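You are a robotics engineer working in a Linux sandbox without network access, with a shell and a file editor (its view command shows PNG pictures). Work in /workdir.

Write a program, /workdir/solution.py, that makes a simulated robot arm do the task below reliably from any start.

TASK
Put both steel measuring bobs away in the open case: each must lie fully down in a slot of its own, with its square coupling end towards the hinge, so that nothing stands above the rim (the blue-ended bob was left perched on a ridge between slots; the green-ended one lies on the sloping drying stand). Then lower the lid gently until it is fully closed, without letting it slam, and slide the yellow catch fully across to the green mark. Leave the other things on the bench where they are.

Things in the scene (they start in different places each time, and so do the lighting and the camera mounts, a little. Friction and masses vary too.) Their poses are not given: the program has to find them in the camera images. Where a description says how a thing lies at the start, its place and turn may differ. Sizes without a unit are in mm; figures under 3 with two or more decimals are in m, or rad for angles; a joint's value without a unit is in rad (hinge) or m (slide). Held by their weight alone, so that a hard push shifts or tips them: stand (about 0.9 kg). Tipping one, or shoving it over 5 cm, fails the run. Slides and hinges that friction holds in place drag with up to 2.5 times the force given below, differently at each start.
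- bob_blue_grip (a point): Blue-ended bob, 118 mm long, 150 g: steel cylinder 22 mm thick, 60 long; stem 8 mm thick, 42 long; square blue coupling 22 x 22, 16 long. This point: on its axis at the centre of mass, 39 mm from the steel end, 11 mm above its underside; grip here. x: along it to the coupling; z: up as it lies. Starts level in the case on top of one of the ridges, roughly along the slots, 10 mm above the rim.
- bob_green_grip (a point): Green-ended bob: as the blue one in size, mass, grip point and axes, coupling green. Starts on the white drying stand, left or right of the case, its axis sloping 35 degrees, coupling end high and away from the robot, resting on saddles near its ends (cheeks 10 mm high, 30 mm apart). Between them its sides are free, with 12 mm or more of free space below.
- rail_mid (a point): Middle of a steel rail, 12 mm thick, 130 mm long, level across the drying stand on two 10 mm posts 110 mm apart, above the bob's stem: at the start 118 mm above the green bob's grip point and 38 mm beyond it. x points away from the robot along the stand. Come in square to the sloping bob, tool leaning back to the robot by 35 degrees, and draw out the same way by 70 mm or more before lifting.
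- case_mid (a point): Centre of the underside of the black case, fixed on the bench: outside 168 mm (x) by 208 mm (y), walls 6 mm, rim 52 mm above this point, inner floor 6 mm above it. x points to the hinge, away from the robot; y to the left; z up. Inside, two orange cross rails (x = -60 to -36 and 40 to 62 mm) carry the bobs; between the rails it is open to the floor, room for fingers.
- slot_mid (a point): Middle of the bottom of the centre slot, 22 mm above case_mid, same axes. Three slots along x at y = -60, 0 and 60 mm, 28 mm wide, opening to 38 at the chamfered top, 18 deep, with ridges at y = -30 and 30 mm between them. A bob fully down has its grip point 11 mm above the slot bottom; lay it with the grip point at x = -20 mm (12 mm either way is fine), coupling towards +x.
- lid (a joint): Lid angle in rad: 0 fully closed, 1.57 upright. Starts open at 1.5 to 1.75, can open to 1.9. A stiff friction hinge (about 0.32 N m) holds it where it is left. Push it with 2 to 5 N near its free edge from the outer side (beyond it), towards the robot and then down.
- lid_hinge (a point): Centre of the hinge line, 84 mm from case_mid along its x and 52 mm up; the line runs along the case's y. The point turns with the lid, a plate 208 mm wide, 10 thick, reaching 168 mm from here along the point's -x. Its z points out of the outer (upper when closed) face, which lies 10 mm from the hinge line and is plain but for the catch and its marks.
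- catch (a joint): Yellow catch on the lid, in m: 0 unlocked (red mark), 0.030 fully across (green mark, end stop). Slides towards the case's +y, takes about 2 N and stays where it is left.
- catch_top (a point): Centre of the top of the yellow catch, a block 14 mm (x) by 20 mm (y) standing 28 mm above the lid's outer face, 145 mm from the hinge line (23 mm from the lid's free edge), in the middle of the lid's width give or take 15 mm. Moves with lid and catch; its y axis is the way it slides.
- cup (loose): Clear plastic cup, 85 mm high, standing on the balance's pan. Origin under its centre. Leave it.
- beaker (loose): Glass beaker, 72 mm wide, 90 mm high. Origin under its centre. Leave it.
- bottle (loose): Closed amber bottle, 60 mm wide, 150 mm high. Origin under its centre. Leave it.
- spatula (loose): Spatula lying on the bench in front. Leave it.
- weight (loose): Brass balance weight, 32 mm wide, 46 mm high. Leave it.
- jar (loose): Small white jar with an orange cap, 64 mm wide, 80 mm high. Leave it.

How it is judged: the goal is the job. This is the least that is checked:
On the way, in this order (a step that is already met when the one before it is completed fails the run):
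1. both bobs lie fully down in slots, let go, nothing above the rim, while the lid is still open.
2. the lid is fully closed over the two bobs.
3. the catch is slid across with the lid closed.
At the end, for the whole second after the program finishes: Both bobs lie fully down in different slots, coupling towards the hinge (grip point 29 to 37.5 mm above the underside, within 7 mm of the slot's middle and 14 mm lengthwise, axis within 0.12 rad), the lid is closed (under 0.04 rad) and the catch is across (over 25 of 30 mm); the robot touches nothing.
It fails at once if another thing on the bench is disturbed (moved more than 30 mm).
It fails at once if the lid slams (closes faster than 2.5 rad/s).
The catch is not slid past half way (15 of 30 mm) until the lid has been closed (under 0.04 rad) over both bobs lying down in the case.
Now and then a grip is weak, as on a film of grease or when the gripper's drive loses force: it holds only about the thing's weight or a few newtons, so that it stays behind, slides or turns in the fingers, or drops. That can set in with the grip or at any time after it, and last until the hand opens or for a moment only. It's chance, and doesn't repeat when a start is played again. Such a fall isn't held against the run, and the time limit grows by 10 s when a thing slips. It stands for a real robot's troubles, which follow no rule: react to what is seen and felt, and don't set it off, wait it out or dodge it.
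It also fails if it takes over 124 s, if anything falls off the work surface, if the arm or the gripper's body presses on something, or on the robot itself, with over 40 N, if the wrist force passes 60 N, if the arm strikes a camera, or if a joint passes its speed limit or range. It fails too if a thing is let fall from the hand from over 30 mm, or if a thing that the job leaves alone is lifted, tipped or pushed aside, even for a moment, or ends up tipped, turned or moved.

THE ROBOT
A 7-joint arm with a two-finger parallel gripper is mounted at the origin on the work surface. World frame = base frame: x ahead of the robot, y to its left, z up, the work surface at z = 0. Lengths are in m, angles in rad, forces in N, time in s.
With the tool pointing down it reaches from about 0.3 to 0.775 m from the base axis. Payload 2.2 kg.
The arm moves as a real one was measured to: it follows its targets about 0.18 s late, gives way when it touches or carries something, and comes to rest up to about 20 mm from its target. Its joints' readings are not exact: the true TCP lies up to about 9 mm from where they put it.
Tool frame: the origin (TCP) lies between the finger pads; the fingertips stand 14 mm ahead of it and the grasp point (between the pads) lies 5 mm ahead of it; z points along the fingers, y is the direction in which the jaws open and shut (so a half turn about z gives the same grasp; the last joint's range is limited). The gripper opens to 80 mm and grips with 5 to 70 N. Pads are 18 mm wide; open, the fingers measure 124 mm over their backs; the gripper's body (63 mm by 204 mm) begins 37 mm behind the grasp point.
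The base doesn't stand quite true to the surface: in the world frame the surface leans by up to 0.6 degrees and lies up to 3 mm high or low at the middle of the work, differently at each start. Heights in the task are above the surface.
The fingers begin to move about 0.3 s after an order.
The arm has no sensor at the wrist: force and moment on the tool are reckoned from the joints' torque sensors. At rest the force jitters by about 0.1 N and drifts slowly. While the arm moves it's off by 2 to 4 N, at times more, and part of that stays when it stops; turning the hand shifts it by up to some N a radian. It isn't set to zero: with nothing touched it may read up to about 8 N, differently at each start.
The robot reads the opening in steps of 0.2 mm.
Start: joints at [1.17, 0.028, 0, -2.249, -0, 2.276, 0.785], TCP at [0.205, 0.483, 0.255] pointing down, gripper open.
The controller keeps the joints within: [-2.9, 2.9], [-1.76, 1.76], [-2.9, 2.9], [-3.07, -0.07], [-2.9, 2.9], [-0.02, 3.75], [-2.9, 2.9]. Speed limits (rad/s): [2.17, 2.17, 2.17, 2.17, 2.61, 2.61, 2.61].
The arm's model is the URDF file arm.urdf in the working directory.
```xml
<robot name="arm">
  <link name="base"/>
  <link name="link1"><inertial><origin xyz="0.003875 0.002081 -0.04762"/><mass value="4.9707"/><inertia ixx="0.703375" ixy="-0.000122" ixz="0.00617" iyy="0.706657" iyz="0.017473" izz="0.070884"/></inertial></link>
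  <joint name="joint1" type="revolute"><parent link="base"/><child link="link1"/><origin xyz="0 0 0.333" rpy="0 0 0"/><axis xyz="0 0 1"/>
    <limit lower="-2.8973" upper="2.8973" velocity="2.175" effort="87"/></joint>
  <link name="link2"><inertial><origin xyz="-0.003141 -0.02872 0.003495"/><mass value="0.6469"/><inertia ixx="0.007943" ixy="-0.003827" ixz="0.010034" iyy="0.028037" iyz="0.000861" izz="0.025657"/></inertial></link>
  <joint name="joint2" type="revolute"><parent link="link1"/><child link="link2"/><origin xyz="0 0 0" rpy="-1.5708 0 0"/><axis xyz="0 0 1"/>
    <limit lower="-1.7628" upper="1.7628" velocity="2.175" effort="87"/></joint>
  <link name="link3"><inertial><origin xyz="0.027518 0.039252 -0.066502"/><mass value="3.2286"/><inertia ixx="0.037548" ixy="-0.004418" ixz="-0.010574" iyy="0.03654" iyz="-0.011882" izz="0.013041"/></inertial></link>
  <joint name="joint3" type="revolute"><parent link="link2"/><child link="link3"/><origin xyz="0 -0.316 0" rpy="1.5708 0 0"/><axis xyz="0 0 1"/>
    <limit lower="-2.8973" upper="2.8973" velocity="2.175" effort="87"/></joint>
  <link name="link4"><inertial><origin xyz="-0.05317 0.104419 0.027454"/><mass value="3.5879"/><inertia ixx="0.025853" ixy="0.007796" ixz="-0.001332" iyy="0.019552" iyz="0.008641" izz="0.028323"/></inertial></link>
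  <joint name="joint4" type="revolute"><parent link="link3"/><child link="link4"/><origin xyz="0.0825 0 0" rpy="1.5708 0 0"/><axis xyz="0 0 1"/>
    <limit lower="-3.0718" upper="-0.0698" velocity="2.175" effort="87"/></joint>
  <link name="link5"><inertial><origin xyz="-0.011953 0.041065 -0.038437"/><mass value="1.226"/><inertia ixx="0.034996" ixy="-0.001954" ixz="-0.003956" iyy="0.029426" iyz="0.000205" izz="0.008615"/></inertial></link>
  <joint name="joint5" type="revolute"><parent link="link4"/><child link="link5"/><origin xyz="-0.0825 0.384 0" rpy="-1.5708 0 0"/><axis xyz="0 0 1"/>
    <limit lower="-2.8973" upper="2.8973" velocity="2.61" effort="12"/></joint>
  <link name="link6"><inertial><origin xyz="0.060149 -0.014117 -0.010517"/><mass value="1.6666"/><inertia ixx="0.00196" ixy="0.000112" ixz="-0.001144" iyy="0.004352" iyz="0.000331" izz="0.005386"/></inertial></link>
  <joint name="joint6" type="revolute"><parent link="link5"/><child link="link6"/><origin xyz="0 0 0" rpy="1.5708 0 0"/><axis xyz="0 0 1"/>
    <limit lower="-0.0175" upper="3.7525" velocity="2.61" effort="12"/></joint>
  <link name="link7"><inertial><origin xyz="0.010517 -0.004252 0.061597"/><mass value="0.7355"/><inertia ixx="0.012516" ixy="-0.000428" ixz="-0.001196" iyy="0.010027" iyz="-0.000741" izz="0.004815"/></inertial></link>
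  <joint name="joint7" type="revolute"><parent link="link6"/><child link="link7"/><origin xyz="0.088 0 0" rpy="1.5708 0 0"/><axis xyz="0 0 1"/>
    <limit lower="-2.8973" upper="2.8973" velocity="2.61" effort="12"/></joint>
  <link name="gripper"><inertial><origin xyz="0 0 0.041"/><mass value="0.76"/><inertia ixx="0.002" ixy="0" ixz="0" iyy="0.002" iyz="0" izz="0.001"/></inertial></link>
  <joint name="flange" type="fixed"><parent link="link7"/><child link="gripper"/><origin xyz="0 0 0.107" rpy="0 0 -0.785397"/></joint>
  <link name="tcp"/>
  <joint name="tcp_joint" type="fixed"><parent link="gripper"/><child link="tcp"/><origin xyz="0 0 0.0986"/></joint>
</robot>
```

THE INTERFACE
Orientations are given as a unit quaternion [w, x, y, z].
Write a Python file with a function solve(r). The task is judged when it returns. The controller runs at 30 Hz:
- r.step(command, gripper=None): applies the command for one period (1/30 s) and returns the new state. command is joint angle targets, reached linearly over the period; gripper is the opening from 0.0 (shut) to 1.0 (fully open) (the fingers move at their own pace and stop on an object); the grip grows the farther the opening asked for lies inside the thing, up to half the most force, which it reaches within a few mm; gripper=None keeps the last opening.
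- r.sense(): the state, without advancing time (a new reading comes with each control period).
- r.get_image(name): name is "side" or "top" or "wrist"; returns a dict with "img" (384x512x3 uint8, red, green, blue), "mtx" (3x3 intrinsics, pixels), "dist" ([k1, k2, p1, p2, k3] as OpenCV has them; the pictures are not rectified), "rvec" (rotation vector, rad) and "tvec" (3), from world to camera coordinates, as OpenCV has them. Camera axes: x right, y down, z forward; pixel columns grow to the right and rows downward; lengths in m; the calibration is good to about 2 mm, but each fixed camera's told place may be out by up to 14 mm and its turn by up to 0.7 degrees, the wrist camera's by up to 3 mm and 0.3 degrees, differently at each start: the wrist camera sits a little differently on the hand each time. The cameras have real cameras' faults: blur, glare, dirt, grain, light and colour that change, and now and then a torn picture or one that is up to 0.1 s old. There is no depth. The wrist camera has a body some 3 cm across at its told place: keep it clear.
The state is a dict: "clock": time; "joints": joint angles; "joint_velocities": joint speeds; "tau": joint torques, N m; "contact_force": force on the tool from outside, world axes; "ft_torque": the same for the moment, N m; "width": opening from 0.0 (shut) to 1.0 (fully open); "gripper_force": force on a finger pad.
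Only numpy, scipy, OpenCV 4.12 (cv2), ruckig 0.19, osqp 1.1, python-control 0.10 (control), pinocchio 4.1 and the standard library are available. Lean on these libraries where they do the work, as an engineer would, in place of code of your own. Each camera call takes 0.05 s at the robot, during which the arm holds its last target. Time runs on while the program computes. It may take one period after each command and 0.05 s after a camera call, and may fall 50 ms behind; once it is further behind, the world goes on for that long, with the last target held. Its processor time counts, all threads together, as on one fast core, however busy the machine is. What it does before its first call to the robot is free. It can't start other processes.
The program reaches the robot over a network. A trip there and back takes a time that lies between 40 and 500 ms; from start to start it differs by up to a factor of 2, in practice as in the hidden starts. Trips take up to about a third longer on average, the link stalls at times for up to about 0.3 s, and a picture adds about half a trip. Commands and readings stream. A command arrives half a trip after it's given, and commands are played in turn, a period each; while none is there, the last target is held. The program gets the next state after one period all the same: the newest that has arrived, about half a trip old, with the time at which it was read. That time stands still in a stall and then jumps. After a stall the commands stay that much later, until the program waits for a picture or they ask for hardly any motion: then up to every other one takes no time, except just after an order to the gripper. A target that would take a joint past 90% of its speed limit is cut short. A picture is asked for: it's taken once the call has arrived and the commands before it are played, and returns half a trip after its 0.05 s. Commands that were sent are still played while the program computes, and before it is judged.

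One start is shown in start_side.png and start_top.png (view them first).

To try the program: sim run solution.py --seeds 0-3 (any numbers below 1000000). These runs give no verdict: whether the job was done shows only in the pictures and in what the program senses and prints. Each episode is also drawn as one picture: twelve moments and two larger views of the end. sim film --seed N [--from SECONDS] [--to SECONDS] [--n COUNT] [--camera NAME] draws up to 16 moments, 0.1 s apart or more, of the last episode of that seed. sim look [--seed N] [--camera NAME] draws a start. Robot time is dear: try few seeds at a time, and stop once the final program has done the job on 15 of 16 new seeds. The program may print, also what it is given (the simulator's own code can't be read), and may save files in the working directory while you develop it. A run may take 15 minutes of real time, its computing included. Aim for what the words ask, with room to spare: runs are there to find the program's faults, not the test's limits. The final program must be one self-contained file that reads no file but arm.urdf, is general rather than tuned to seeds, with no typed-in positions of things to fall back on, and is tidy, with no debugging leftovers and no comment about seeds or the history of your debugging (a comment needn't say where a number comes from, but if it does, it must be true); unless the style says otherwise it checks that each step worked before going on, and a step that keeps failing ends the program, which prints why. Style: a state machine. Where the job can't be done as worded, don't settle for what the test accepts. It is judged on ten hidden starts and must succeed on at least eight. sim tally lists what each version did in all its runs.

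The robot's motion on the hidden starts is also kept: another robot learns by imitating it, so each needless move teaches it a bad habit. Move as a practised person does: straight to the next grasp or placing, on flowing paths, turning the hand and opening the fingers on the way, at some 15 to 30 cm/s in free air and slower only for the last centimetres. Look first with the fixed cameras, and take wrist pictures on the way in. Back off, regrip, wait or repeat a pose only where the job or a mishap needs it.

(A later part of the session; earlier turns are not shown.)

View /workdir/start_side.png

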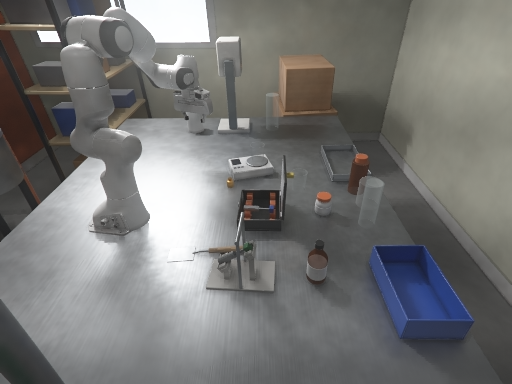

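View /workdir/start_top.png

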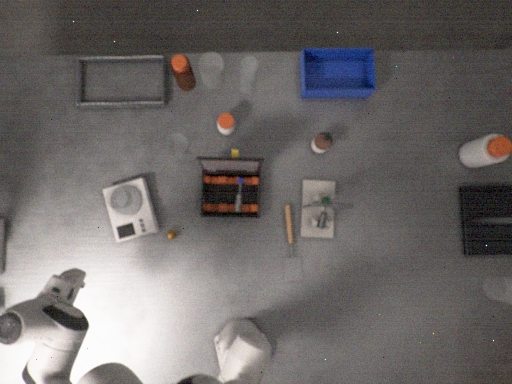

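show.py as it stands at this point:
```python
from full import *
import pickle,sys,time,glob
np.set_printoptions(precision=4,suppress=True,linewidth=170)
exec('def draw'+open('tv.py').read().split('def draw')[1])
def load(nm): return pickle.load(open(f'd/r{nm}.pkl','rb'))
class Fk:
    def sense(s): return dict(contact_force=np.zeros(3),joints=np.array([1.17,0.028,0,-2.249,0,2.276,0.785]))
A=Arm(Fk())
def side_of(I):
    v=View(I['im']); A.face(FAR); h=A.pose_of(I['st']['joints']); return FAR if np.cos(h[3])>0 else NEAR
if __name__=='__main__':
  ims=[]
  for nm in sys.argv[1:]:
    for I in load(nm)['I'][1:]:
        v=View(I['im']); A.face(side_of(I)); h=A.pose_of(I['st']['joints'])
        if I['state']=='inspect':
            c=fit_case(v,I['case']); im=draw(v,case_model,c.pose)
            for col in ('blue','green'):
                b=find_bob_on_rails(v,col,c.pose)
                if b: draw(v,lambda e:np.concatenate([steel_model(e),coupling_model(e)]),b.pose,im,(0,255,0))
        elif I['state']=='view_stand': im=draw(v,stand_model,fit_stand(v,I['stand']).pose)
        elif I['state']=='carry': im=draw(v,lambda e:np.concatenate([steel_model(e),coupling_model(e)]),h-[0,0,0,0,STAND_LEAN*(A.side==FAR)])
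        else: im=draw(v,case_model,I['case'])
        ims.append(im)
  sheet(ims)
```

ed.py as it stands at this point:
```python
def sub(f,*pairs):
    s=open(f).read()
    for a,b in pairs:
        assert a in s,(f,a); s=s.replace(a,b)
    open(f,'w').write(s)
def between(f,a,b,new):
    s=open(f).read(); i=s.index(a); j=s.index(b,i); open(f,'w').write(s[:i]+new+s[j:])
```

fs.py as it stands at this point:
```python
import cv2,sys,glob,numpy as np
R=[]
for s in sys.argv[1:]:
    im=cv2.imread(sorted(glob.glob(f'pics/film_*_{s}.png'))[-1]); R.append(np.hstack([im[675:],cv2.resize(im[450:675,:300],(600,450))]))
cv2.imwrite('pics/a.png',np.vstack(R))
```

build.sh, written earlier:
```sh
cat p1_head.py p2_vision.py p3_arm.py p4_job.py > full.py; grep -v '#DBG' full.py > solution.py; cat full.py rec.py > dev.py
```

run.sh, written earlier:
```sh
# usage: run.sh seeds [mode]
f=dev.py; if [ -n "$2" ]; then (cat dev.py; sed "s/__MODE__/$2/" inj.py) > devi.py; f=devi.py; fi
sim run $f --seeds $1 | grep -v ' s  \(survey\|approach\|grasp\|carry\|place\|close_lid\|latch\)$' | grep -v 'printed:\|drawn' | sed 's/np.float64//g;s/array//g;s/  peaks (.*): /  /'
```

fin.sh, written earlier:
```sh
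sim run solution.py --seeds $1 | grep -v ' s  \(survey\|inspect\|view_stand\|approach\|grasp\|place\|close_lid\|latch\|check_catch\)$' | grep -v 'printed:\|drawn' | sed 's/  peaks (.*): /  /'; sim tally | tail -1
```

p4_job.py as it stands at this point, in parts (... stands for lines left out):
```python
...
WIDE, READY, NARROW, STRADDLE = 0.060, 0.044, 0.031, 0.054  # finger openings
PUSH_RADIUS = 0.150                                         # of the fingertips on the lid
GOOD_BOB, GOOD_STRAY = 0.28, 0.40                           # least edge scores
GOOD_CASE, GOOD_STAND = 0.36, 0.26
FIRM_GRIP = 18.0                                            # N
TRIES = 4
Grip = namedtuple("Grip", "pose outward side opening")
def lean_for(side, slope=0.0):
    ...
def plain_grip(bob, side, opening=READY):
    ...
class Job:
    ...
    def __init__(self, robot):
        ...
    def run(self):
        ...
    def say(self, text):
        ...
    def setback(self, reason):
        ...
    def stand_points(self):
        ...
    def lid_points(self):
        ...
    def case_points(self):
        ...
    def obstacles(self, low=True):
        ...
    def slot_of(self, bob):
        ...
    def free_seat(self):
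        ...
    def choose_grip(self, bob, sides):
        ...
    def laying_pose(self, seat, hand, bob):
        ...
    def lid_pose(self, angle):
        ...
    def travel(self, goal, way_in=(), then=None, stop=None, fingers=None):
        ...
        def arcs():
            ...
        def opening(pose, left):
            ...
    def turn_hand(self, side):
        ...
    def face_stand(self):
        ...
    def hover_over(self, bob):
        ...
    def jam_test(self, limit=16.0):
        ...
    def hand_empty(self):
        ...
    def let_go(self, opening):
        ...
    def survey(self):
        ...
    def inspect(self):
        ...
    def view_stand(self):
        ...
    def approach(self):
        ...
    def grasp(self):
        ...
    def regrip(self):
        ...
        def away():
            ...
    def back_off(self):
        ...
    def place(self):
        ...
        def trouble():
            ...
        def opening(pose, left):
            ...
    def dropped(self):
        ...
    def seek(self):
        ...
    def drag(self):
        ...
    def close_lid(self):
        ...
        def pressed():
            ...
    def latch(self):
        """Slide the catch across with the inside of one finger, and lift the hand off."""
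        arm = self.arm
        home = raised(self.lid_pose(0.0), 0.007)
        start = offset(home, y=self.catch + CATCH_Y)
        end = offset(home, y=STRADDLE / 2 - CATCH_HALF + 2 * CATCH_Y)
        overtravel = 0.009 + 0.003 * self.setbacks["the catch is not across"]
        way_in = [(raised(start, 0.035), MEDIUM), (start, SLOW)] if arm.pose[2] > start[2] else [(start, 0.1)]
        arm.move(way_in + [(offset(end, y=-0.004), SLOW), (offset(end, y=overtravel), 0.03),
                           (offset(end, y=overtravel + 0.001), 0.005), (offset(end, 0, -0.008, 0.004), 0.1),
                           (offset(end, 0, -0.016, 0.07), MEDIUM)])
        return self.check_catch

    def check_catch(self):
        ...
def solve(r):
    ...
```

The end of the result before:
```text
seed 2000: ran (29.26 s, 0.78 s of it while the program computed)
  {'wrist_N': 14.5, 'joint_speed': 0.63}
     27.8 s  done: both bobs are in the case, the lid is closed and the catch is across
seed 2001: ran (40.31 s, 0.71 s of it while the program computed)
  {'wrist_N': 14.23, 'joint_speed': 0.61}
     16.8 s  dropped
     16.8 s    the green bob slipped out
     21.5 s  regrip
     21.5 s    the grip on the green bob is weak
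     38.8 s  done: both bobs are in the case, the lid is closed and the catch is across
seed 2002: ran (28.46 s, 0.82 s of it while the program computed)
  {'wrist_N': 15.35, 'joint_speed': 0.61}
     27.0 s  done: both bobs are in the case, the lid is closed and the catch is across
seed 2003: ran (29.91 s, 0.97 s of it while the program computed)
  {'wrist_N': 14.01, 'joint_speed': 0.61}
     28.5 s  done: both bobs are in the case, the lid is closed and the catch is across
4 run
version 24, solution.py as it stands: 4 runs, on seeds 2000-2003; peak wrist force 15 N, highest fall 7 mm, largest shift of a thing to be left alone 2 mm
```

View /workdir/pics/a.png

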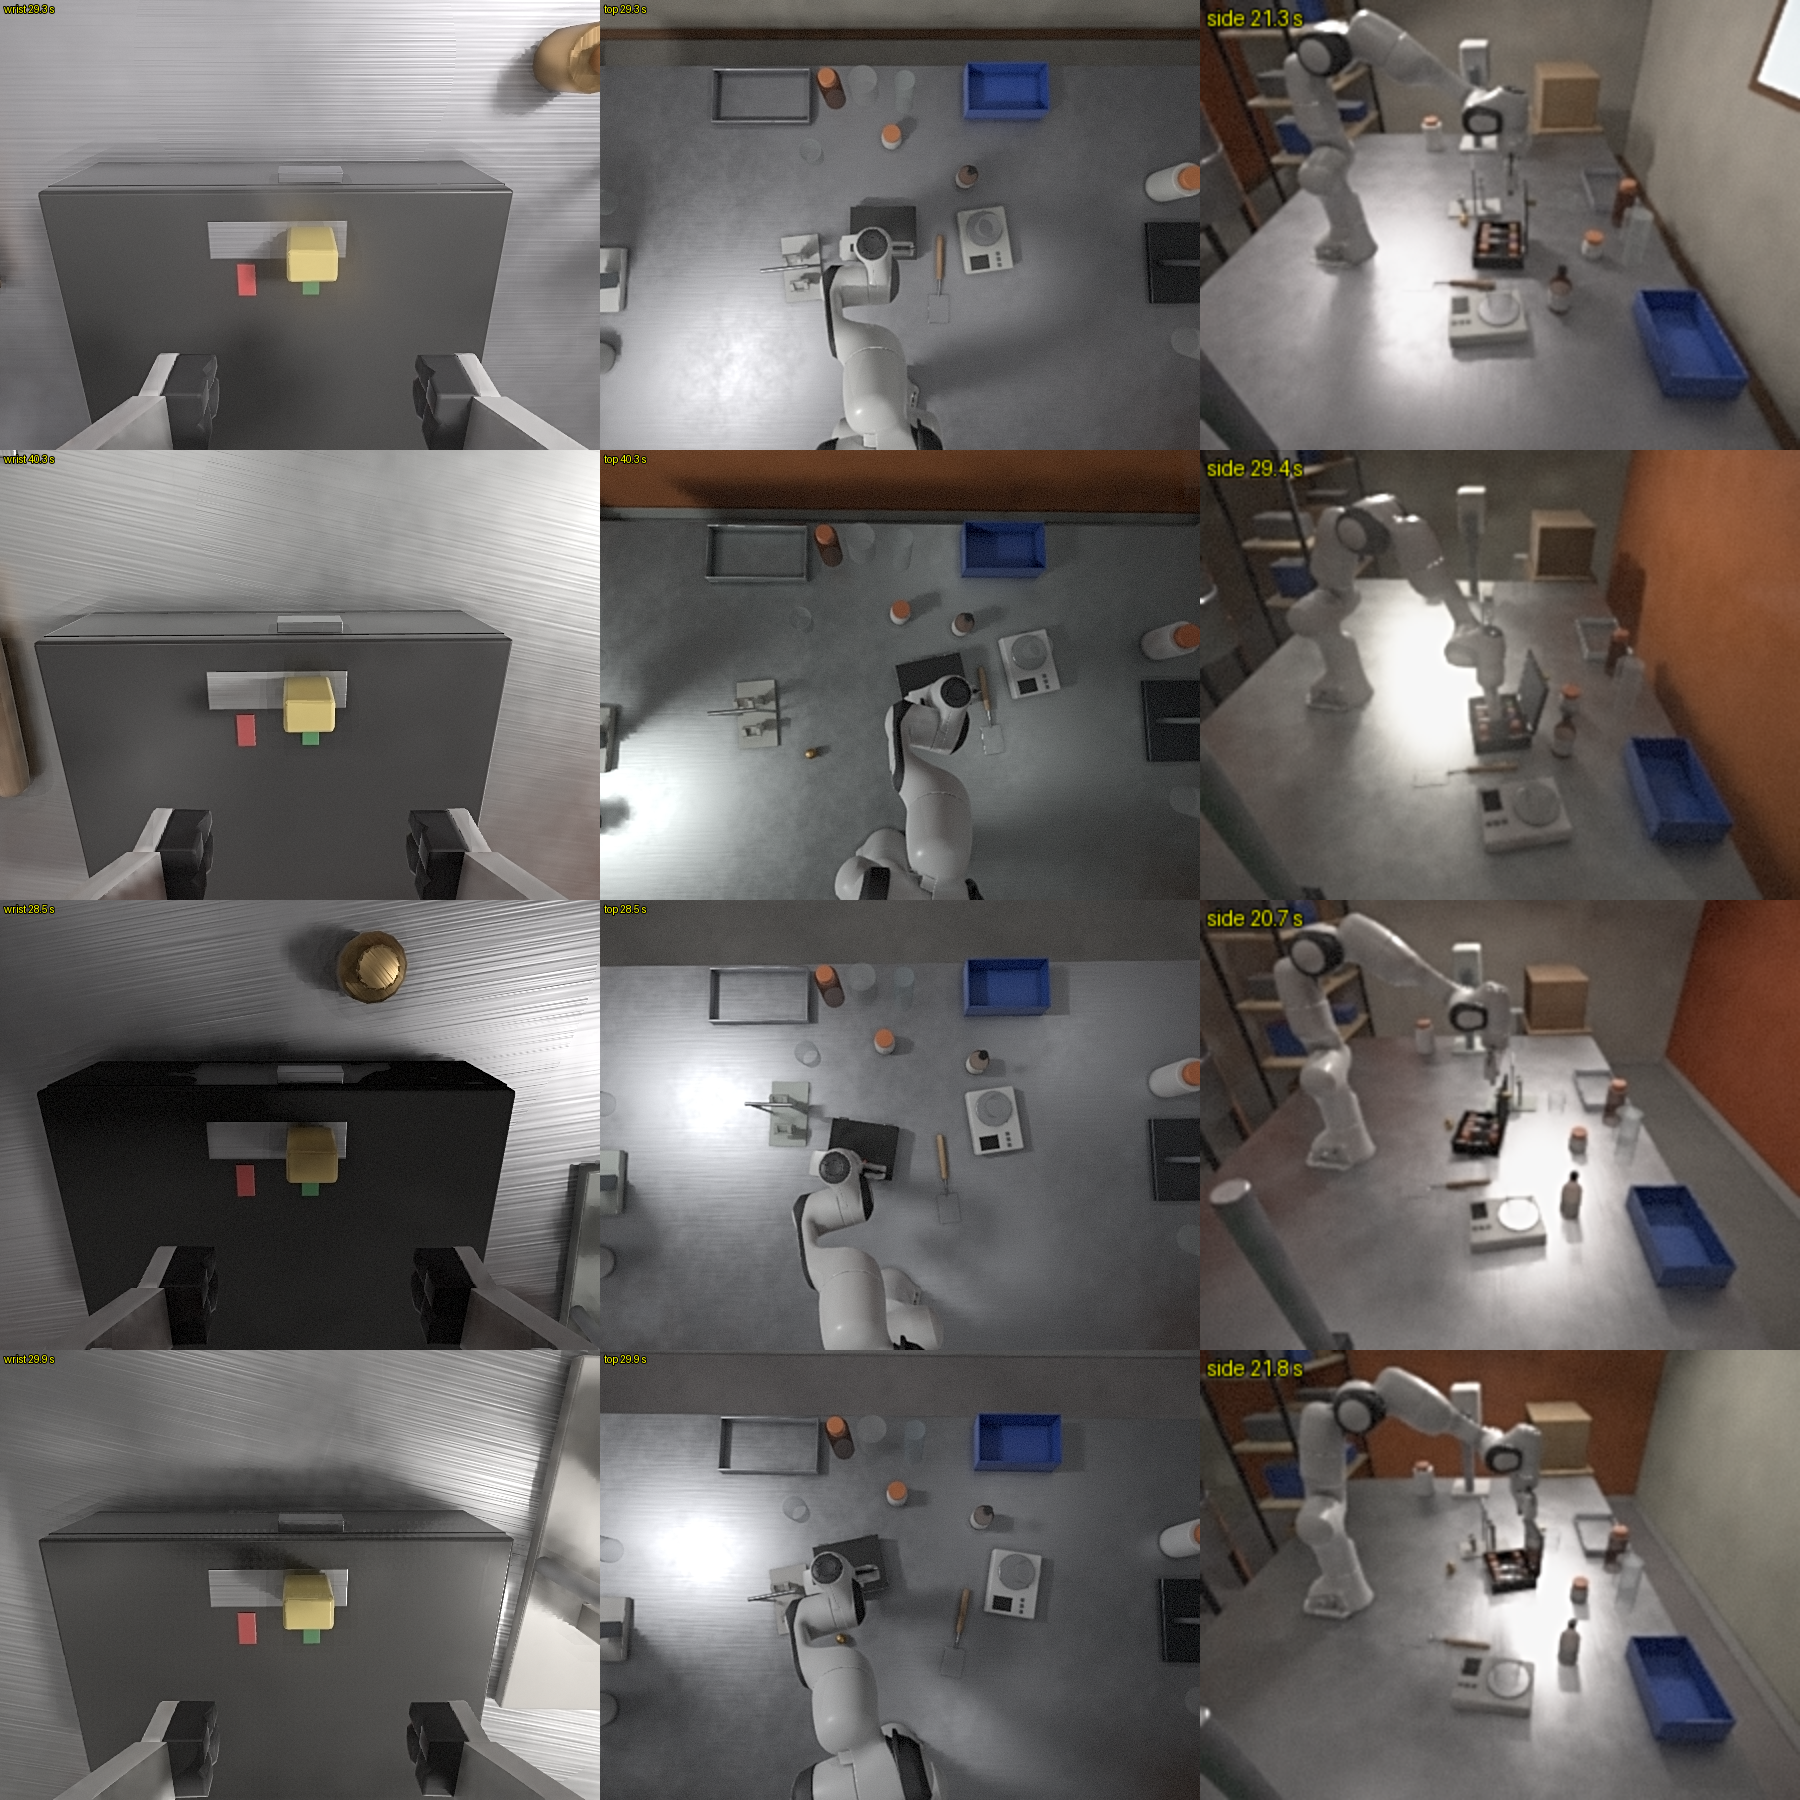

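```bash
cd /workdir && OMP_NUM_THREADS=1 python3 - <<'E'
from show import *
import os
for f in sorted(glob.glob('d/r*.pkl'),key=os.path.getmtime)[2:]:
    d=pickle.load(open(f,'rb')); k=[i for i,s in d['log'] if s=='latch']
    if not k: continue
    I=d['I'][-1]; A.face(side_of(I)); c=I['case']; L=d['L'][k[-1]:]
    y=np.array([to_local(c,A.pose_of(l[1]['joints'])[:3])[1] for l in L])*1e3; yc=np.array([to_local(c,l[4][:3])[1] for l in L])*1e3
    g=np.array([l[1]['gripper_force'] for l in L]); s=(y>12)&(y<25)&(np.arange(len(y))<y.argmax())
    print(f,'cmd %.1f max y %.1f'%(yc.max(),y.max()),'slide %.1f end %.1f'%(np.median(g[s]),g[(y>y.max()-2)].max()),'seen %.1f'%(1e3*find_catch(View(I['im']),c)))
E
```

```text
d/r40540.pkl cmd 40.9 max y 32.7 slide 1.5 end 4.3 seen 16.2
d/r10435.pkl cmd 40.9 max y 33.8 slide 0.8 end 5.9 seen 17.1
d/r21651.pkl cmd 40.9 max y 34.7 slide 0.8 end 5.4 seen 14.9
d/r44349.pkl cmd 40.9 max y 32.9 slide 1.6 end 3.8 seen 16.7
d/r25223.pkl cmd 40.9 max y 34.4 slide 1.5 end 5.1 seen 16.2
d/r61868.pkl cmd 40.9 max y 34.2 slide 1.2 end 2.9 seen 16.4
d/r6791.pkl cmd 40.9 max y 33.3 slide 1.7 end 4.9 seen 17.2
d/r4938.pkl cmd 40.9 max y 30.9 slide 0.9 end 5.6 seen 15.4
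d/r8102.pkl cmd 40.9 max y 32.7 slide 0.8 end 5.7 seen 16.7
d/r24969.pkl cmd 40.9 max y 34.0 slide 1.5 end 2.6 seen 16.6
d/r44704.pkl cmd 40.9 max y 34.3 slide 1.7 end 1.7 seen 15.4
d/r13193.pkl cmd 40.9 max y 35.5 slide 1.2 end 2.0 seen 15.4
d/r37365.pkl cmd 40.9 max y 35.3 slide 1.3 end 1.3 seen 15.4
d/r28789.pkl cmd 40.9 max y 31.4 slide 1.5 end 3.7 seen 14.3
d/r5113.pkl cmd 40.9 max y 33.3 slide 1.6 end 2.8 seen 16.0
d/r14629.pkl cmd 40.9 max y 32.7 slide 0.8 end 2.6 seen 16.5
d/r7679.pkl cmd 40.9 max y 33.6 slide 1.8 end 1.8 seen 15.2
d/r55316.pkl cmd 40.9 max y 34.7 slide 1.4 end 4.0 seen 17.8
d/r22390.pkl cmd 40.9 max y 34.9 slide 0.9 end 2.7 seen 16.0
d/r7107.pkl cmd 40.9 max y 35.6 slide 1.3 end 3.1 seen 16.2
d/r37219.pkl cmd 40.9 max y 30.6 slide 0.8 end 3.8 seen 13.9
d/r4779.pkl cmd 40.9 max y 35.7 slide 1.1 end 3.6 seen 16.5
d/r19247.pkl cmd 40.9 max y 36.7 slide 0.8 end 2.1 seen 17.6
d/r30335.pkl cmd 40.9 max y 31.4 slide 1.7 end 6.1 seen 16.1
d/r6690.pkl cmd 40.9 max y 33.2 slide 1.5 end 6.0 seen 15.5
d/r1396.pkl cmd 40.9 max y 35.0 slide 1.1 end 4.6 seen 16.2
d/r21167.pkl cmd 40.9 max y 34.5 slide 1.1 end 2.7 seen 15.5
d/r19366.pkl cmd 43.9 max y 34.1 slide 0.0 end 5.2 seen 15.3
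d/r49297.pkl cmd 43.9 max y 31.5 slide 1.7 end 8.0 seen 16.2
d/r61285.pkl cmd 40.9 max y 37.4 slide 0.9 end 4.4 seen 16.5
```

```bash
cd /workdir && python3 - <<'E'
from ed import *
sub('p4_job.py',('overtravel = 0.009 + 0.003 * self.setbacks["the catch is not across"]','overtravel = 0.015 + 0.003 * self.setbacks["the catch is not across"]  # taken up by the arm\'s give'),
('(offset(end, y=overtravel), 0.03)','(offset(end, y=overtravel), 0.035)'))
E
sh build.sh; sh fin.sh 3000-3003; python3 fs.py 3000 3001 3002 3003
```

View /workdir/pics/a.png

```text
seed 3000: ran (29.52 s, 0.62 s of it while the program computed)
  {'wrist_N': 14.65, 'joint_speed': 0.62}
     28.0 s  done: both bobs are in the case, the lid is closed and the catch is across
seed 3001: ran (27.77 s, 0.82 s of it while the program computed)
  {'wrist_N': 10.61, 'joint_speed': 0.61}
     26.3 s  done: both bobs are in the case, the lid is closed and the catch is across
seed 3002: ran (28.69 s, 0.84 s of it while the program computed)
  {'wrist_N': 15.45, 'joint_speed': 0.62}
     27.3 s  done: both bobs are in the case, the lid is closed and the catch is across
seed 3003: ran (28.92 s, 0.78 s of it while the program computed)
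  {'wrist_N': 16.9, 'joint_speed': 0.6}
     27.5 s  done: both bobs are in the case, the lid is closed and the catch is across
4 run
version 25, solution.py as it stands: 4 runs, on seeds 3000-3003; peak wrist force 17 N, highest fall 0 mm, largest shift of a thing to be left alone 0 mm
```

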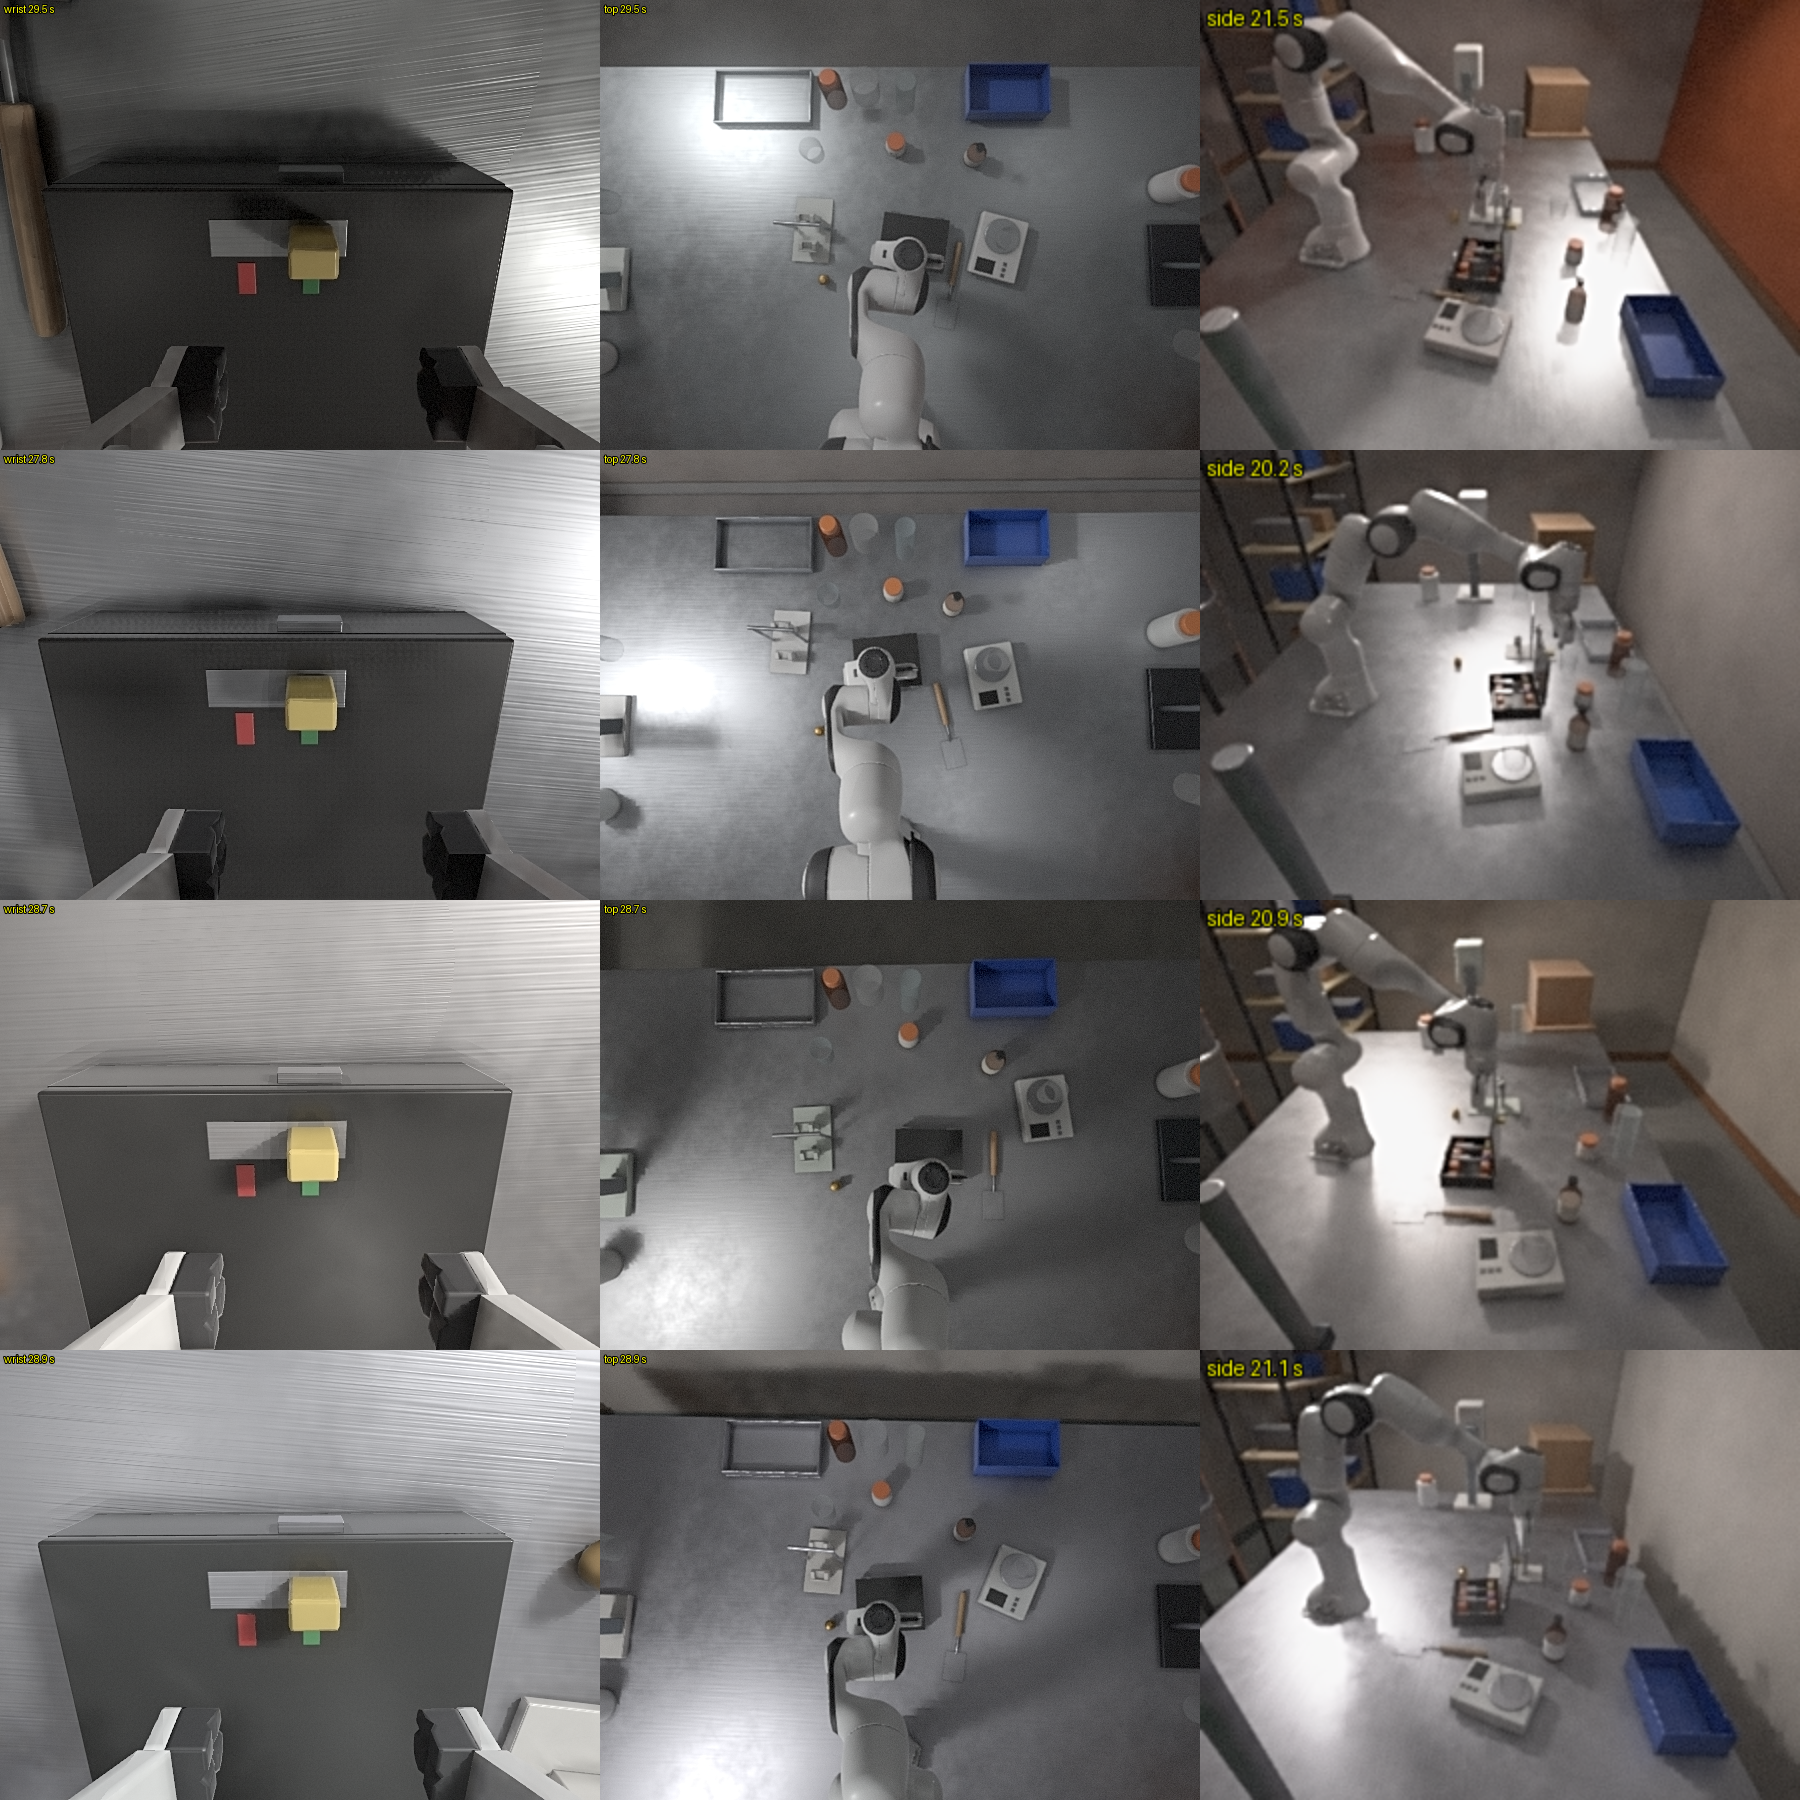

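```bash
cd /workdir && sh fin.sh 3004-3007; python3 fs.py 3004 3005 3006 3007
```

View /workdir/pics/a.png

```text
seed 3004: ran (32.73 s, 0.78 s of it while the program computed)
  {'wrist_N': 19.42, 'joint_speed': 0.61}
     26.8 s    the lid does not close
     28.2 s    the lid does not close
     29.6 s    the lid does not close
     31.0 s    the lid does not close
    Stopped: the lid does not close (4 times)
seed 3005: ran (34.4 s, 1.55 s of it while the program computed)
  {'wrist_N': 15.54, 'joint_speed': 0.62}
      3.1 s    the blue bob is not on the rails
      4.6 s    the blue bob is not on the rails
      4.6 s  seek
     33.0 s  done: both bobs are in the case, the lid is closed and the catch is across
seed 3006: ran (29.66 s, 0.88 s of it while the program computed)
  {'wrist_N': 15.5, 'joint_speed': 0.62}
     28.1 s  done: both bobs are in the case, the lid is closed and the catch is across
seed 3007: ran (29.05 s, 0.68 s of it while the program computed)
  {'wrist_N': 12.38, 'joint_speed': 0.61}
     27.6 s  done: both bobs are in the case, the lid is closed and the catch is across
4 run
version 25, solution.py as it stands: 8 runs, on seeds 3000-3007; peak wrist force 19 N, highest fall 0 mm, largest shift of a thing to be left alone 0 mm
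```

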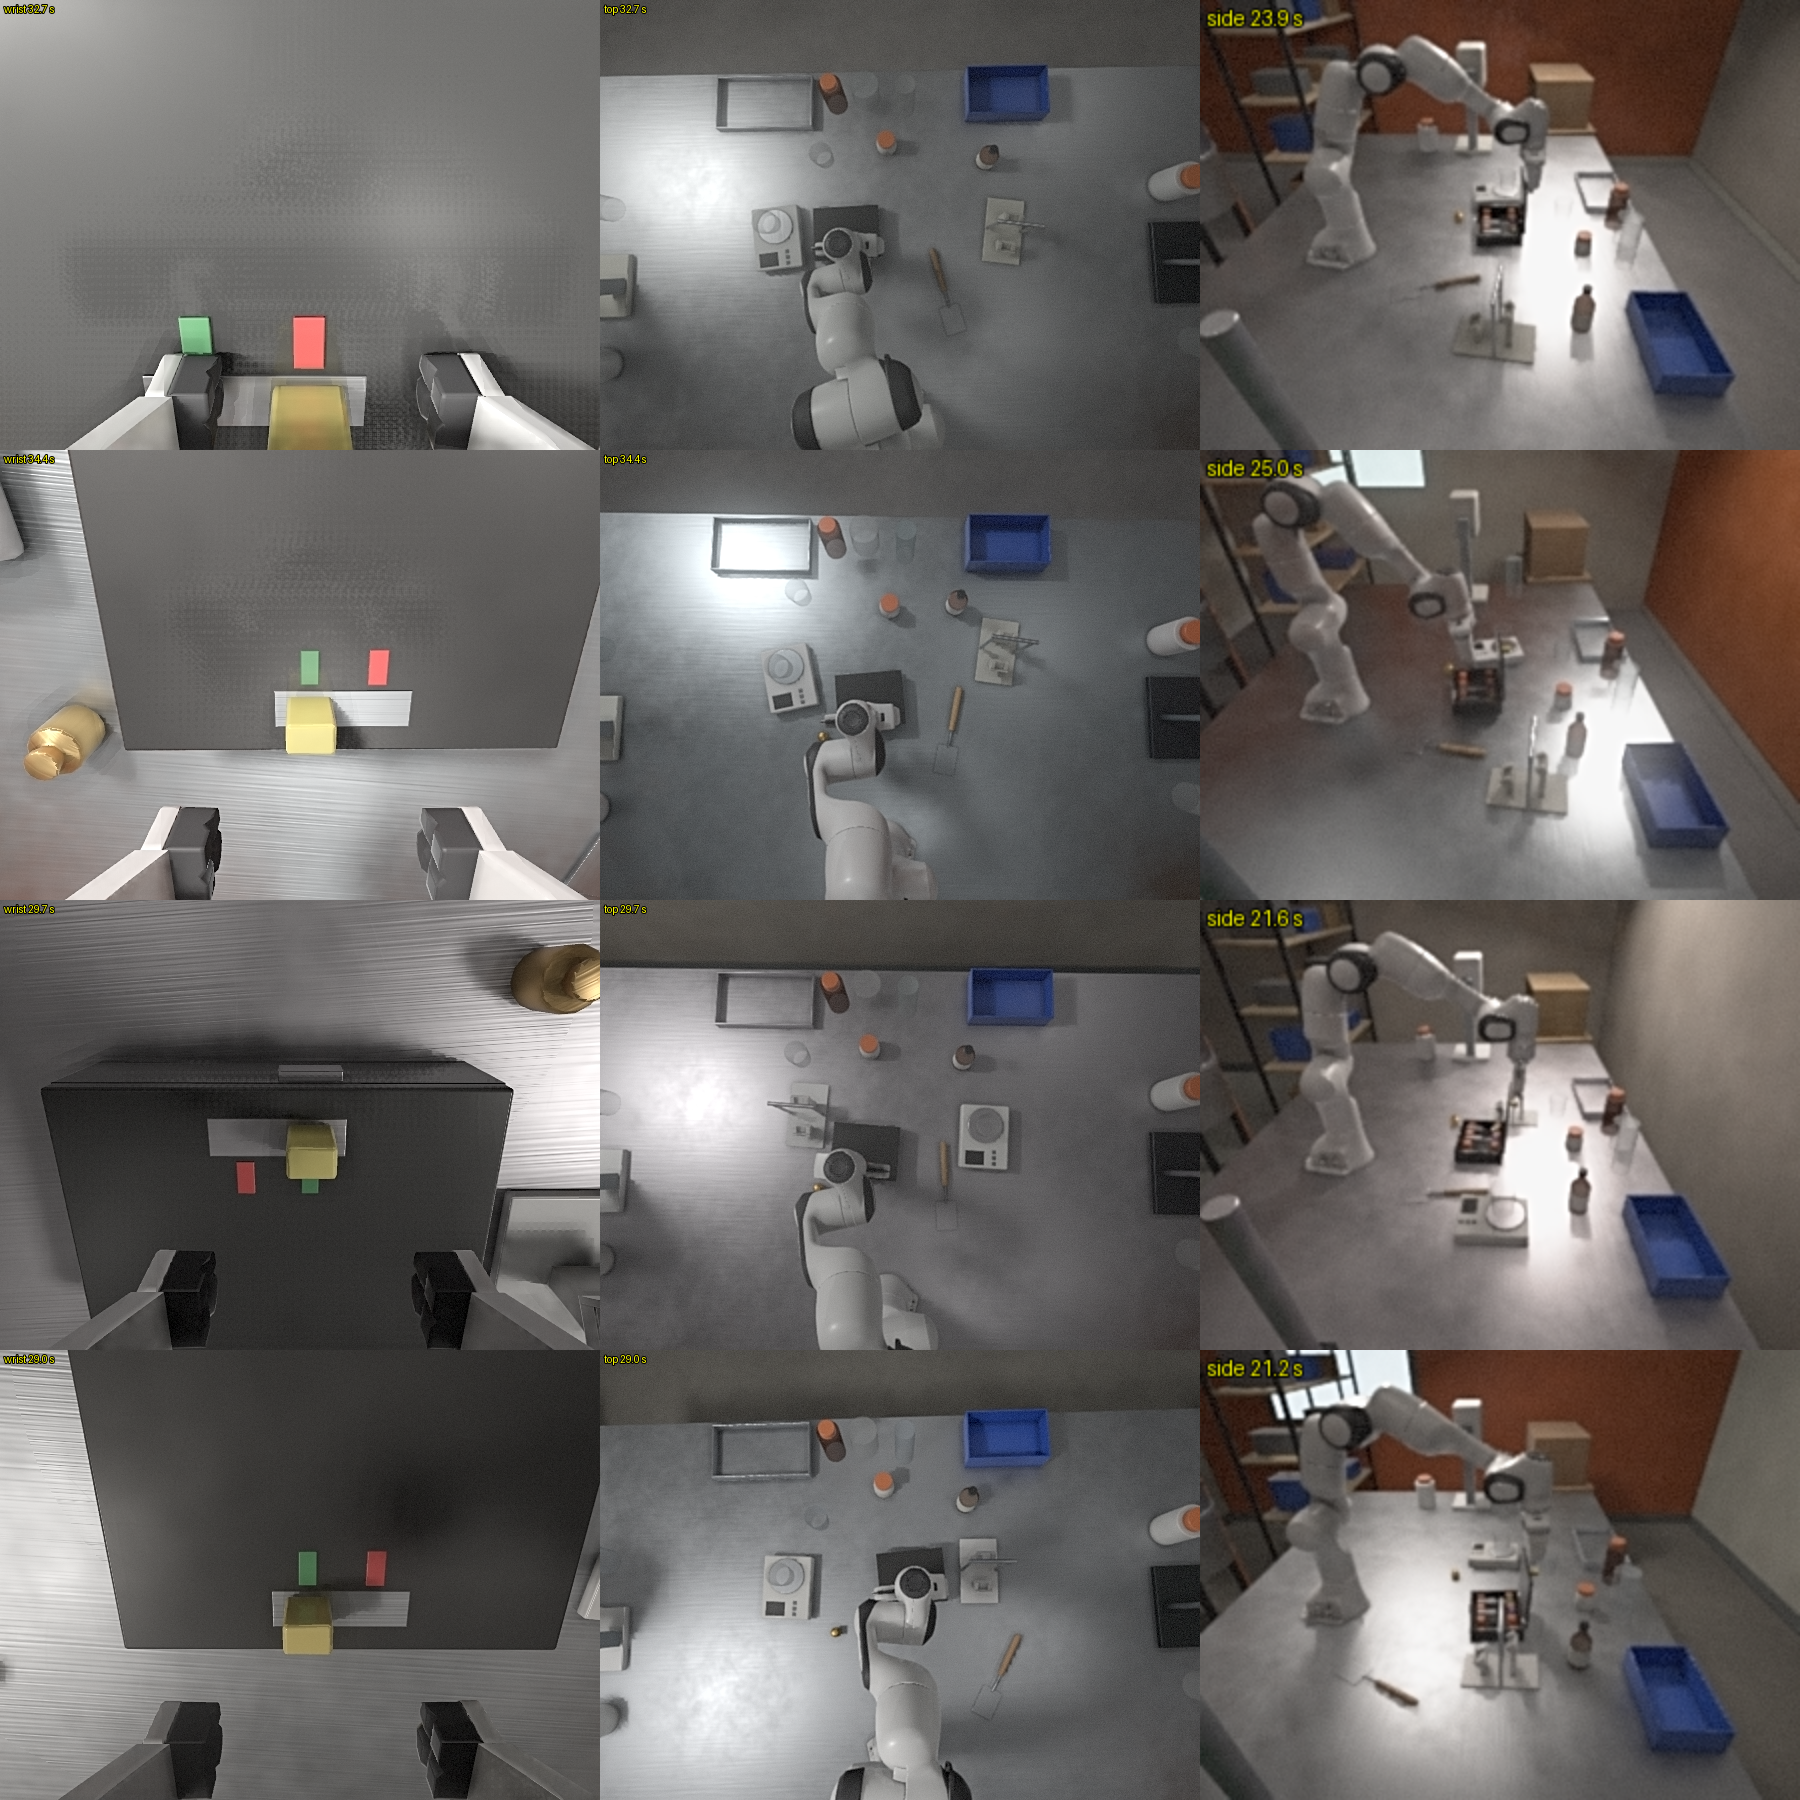

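```bash
cd /workdir && sh run.sh 3004-3005 | tee /tmp/o; OMP_NUM_THREADS=1 python3 show.py $(grep ' rec ' /tmp/o | awk '{print $2}')
```

View /workdir/pics/a.png

```text
seed 3004: ran (32.58 s, 0.61 s of it while the program computed)
  {'wrist_N': 19.4, 'joint_speed': 0.61}
      0.0 s    case [0.512 0.152 0.    0.06  0.   ] 0.53, stand [ 0.488 -0.344  0.087 -0.12   0.   ] 1.15, lid 1.57
      0.0 s  inspect
      3.2 s    case [0.5093 0.1375 0.0014 0.0493 0.    ] 0.61
      3.2 s    blue 0.47
      3.2 s    off seat 1: [  2.  -22.   18.  -19.8]
      5.4 s    grip 0.0212 34.9 err [-0.7  0.3  0.1] rel [0. 0. 0.] 0.17 0.044
      7.6 s    release err [ 0.2  2.9 -0.2]
      7.6 s  inspect
      9.4 s    case [0.5092 0.1377 0.0013 0.0486 0.    ] 0.59
      9.4 s    blue 0.5
      9.4 s    off seat 0: [0.8 2.5 0.  2.5]
      9.4 s  view_stand
     12.9 s    stand [ 0.472  -0.366   0.091  -0.1084 -0.    ] 0.58 bob [ 0.1  0.  -0.2 -3.3 -2.5] 0.73
     14.9 s    grip 0.0210 35.0 err [-0.6  1.1  0.5] rel [0. 0. 0.] 0.13 0.044
     19.7 s    release err [0.2 1.4 4.7]
     19.7 s  inspect
     21.6 s    case [0.5094 0.1377 0.0014 0.0483 0.    ] 0.54
     21.6 s    blue 0.47
     21.6 s    off seat 0: [0.9 2.  0.  2.7]
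     21.6 s    green 0.41
     21.6 s    off seat -1: [ 3.9 -0.7 -0.  -1.4]
     26.8 s    the lid does not close
     28.1 s    the lid does not close
     29.5 s    the lid does not close
     30.9 s    the lid does not close
    Stopped: the lid does not close (4 times)
    rec 7681
seed 3005: ran (34.41 s, 1.43 s of it while the program computed)
  {'wrist_N': 15.53, 'joint_speed': 0.61}
      0.0 s    case [0.444 0.044 0.    0.1   0.   ] 0.52, stand [ 0.576 -0.36   0.087 -0.12   0.   ] 0.97, lid 1.57
      0.0 s  inspect
      3.2 s    case [0.4515 0.0527 0.0101 0.0987 0.    ] 0.62
      3.2 s    blue 0.22
      3.2 s    the blue bob is not on the rails
      3.2 s  inspect
      4.5 s    case [0.4509 0.0525 0.0096 0.0995 0.    ] 0.62
      4.5 s    blue 0.25
      4.5 s    the blue bob is not on the rails
      4.5 s  seek
      6.0 s    rough [ 0.425  0.082  0.061  0.047 -0.036]
      7.4 s    fine (([0.425, 0.083, 0.063, 0.028, 0.126]), (0.51))
     10.1 s    grip 0.0210 35.0 err [-0.6  0.   0.6] rel [0. 0. 0.] 0.17 0.044
     13.0 s    release err [ 0.3 -0.6  1.6]
     13.0 s  inspect
     14.6 s    case [0.4509 0.0523 0.0097 0.1    0.    ] 0.59
     14.6 s    blue 0.35
     14.6 s    off seat 0: [ 0.2 -0.8 -0.  -2.9]
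     14.6 s  view_stand
     17.4 s    stand [ 0.5713 -0.3558  0.0899 -0.1305 -0.    ] 0.52 bob [-0.   0.   1.  25.1  3.3] 0.71
     19.3 s    grip 0.0212 35.0 err [0.1 1.3 0.6] rel [0. 0. 0.] 0.13 0.044
     23.3 s    release err [-0.5 -0.3 -1. ]
     23.3 s  inspect
     25.0 s    case [0.4507 0.0523 0.0097 0.0999 0.    ] 0.53
     25.0 s    blue 0.44
     25.0 s    off seat 0: [ 0.5 -4.8 -0.  -2.6]
     25.0 s    green 0.42
     25.0 s    off seat -1: [ 2.4 -2.   0.  -2.7]
     29.5 s    lid err [-0.6  3.9 -3.4] [-8.3  1.  15.2]
     32.3 s  check_catch
     33.0 s    catch 0.015345627947242233
     33.0 s  done: both bobs are in the case, the lid is closed and the catch is across
    rec 51742
2 run
```

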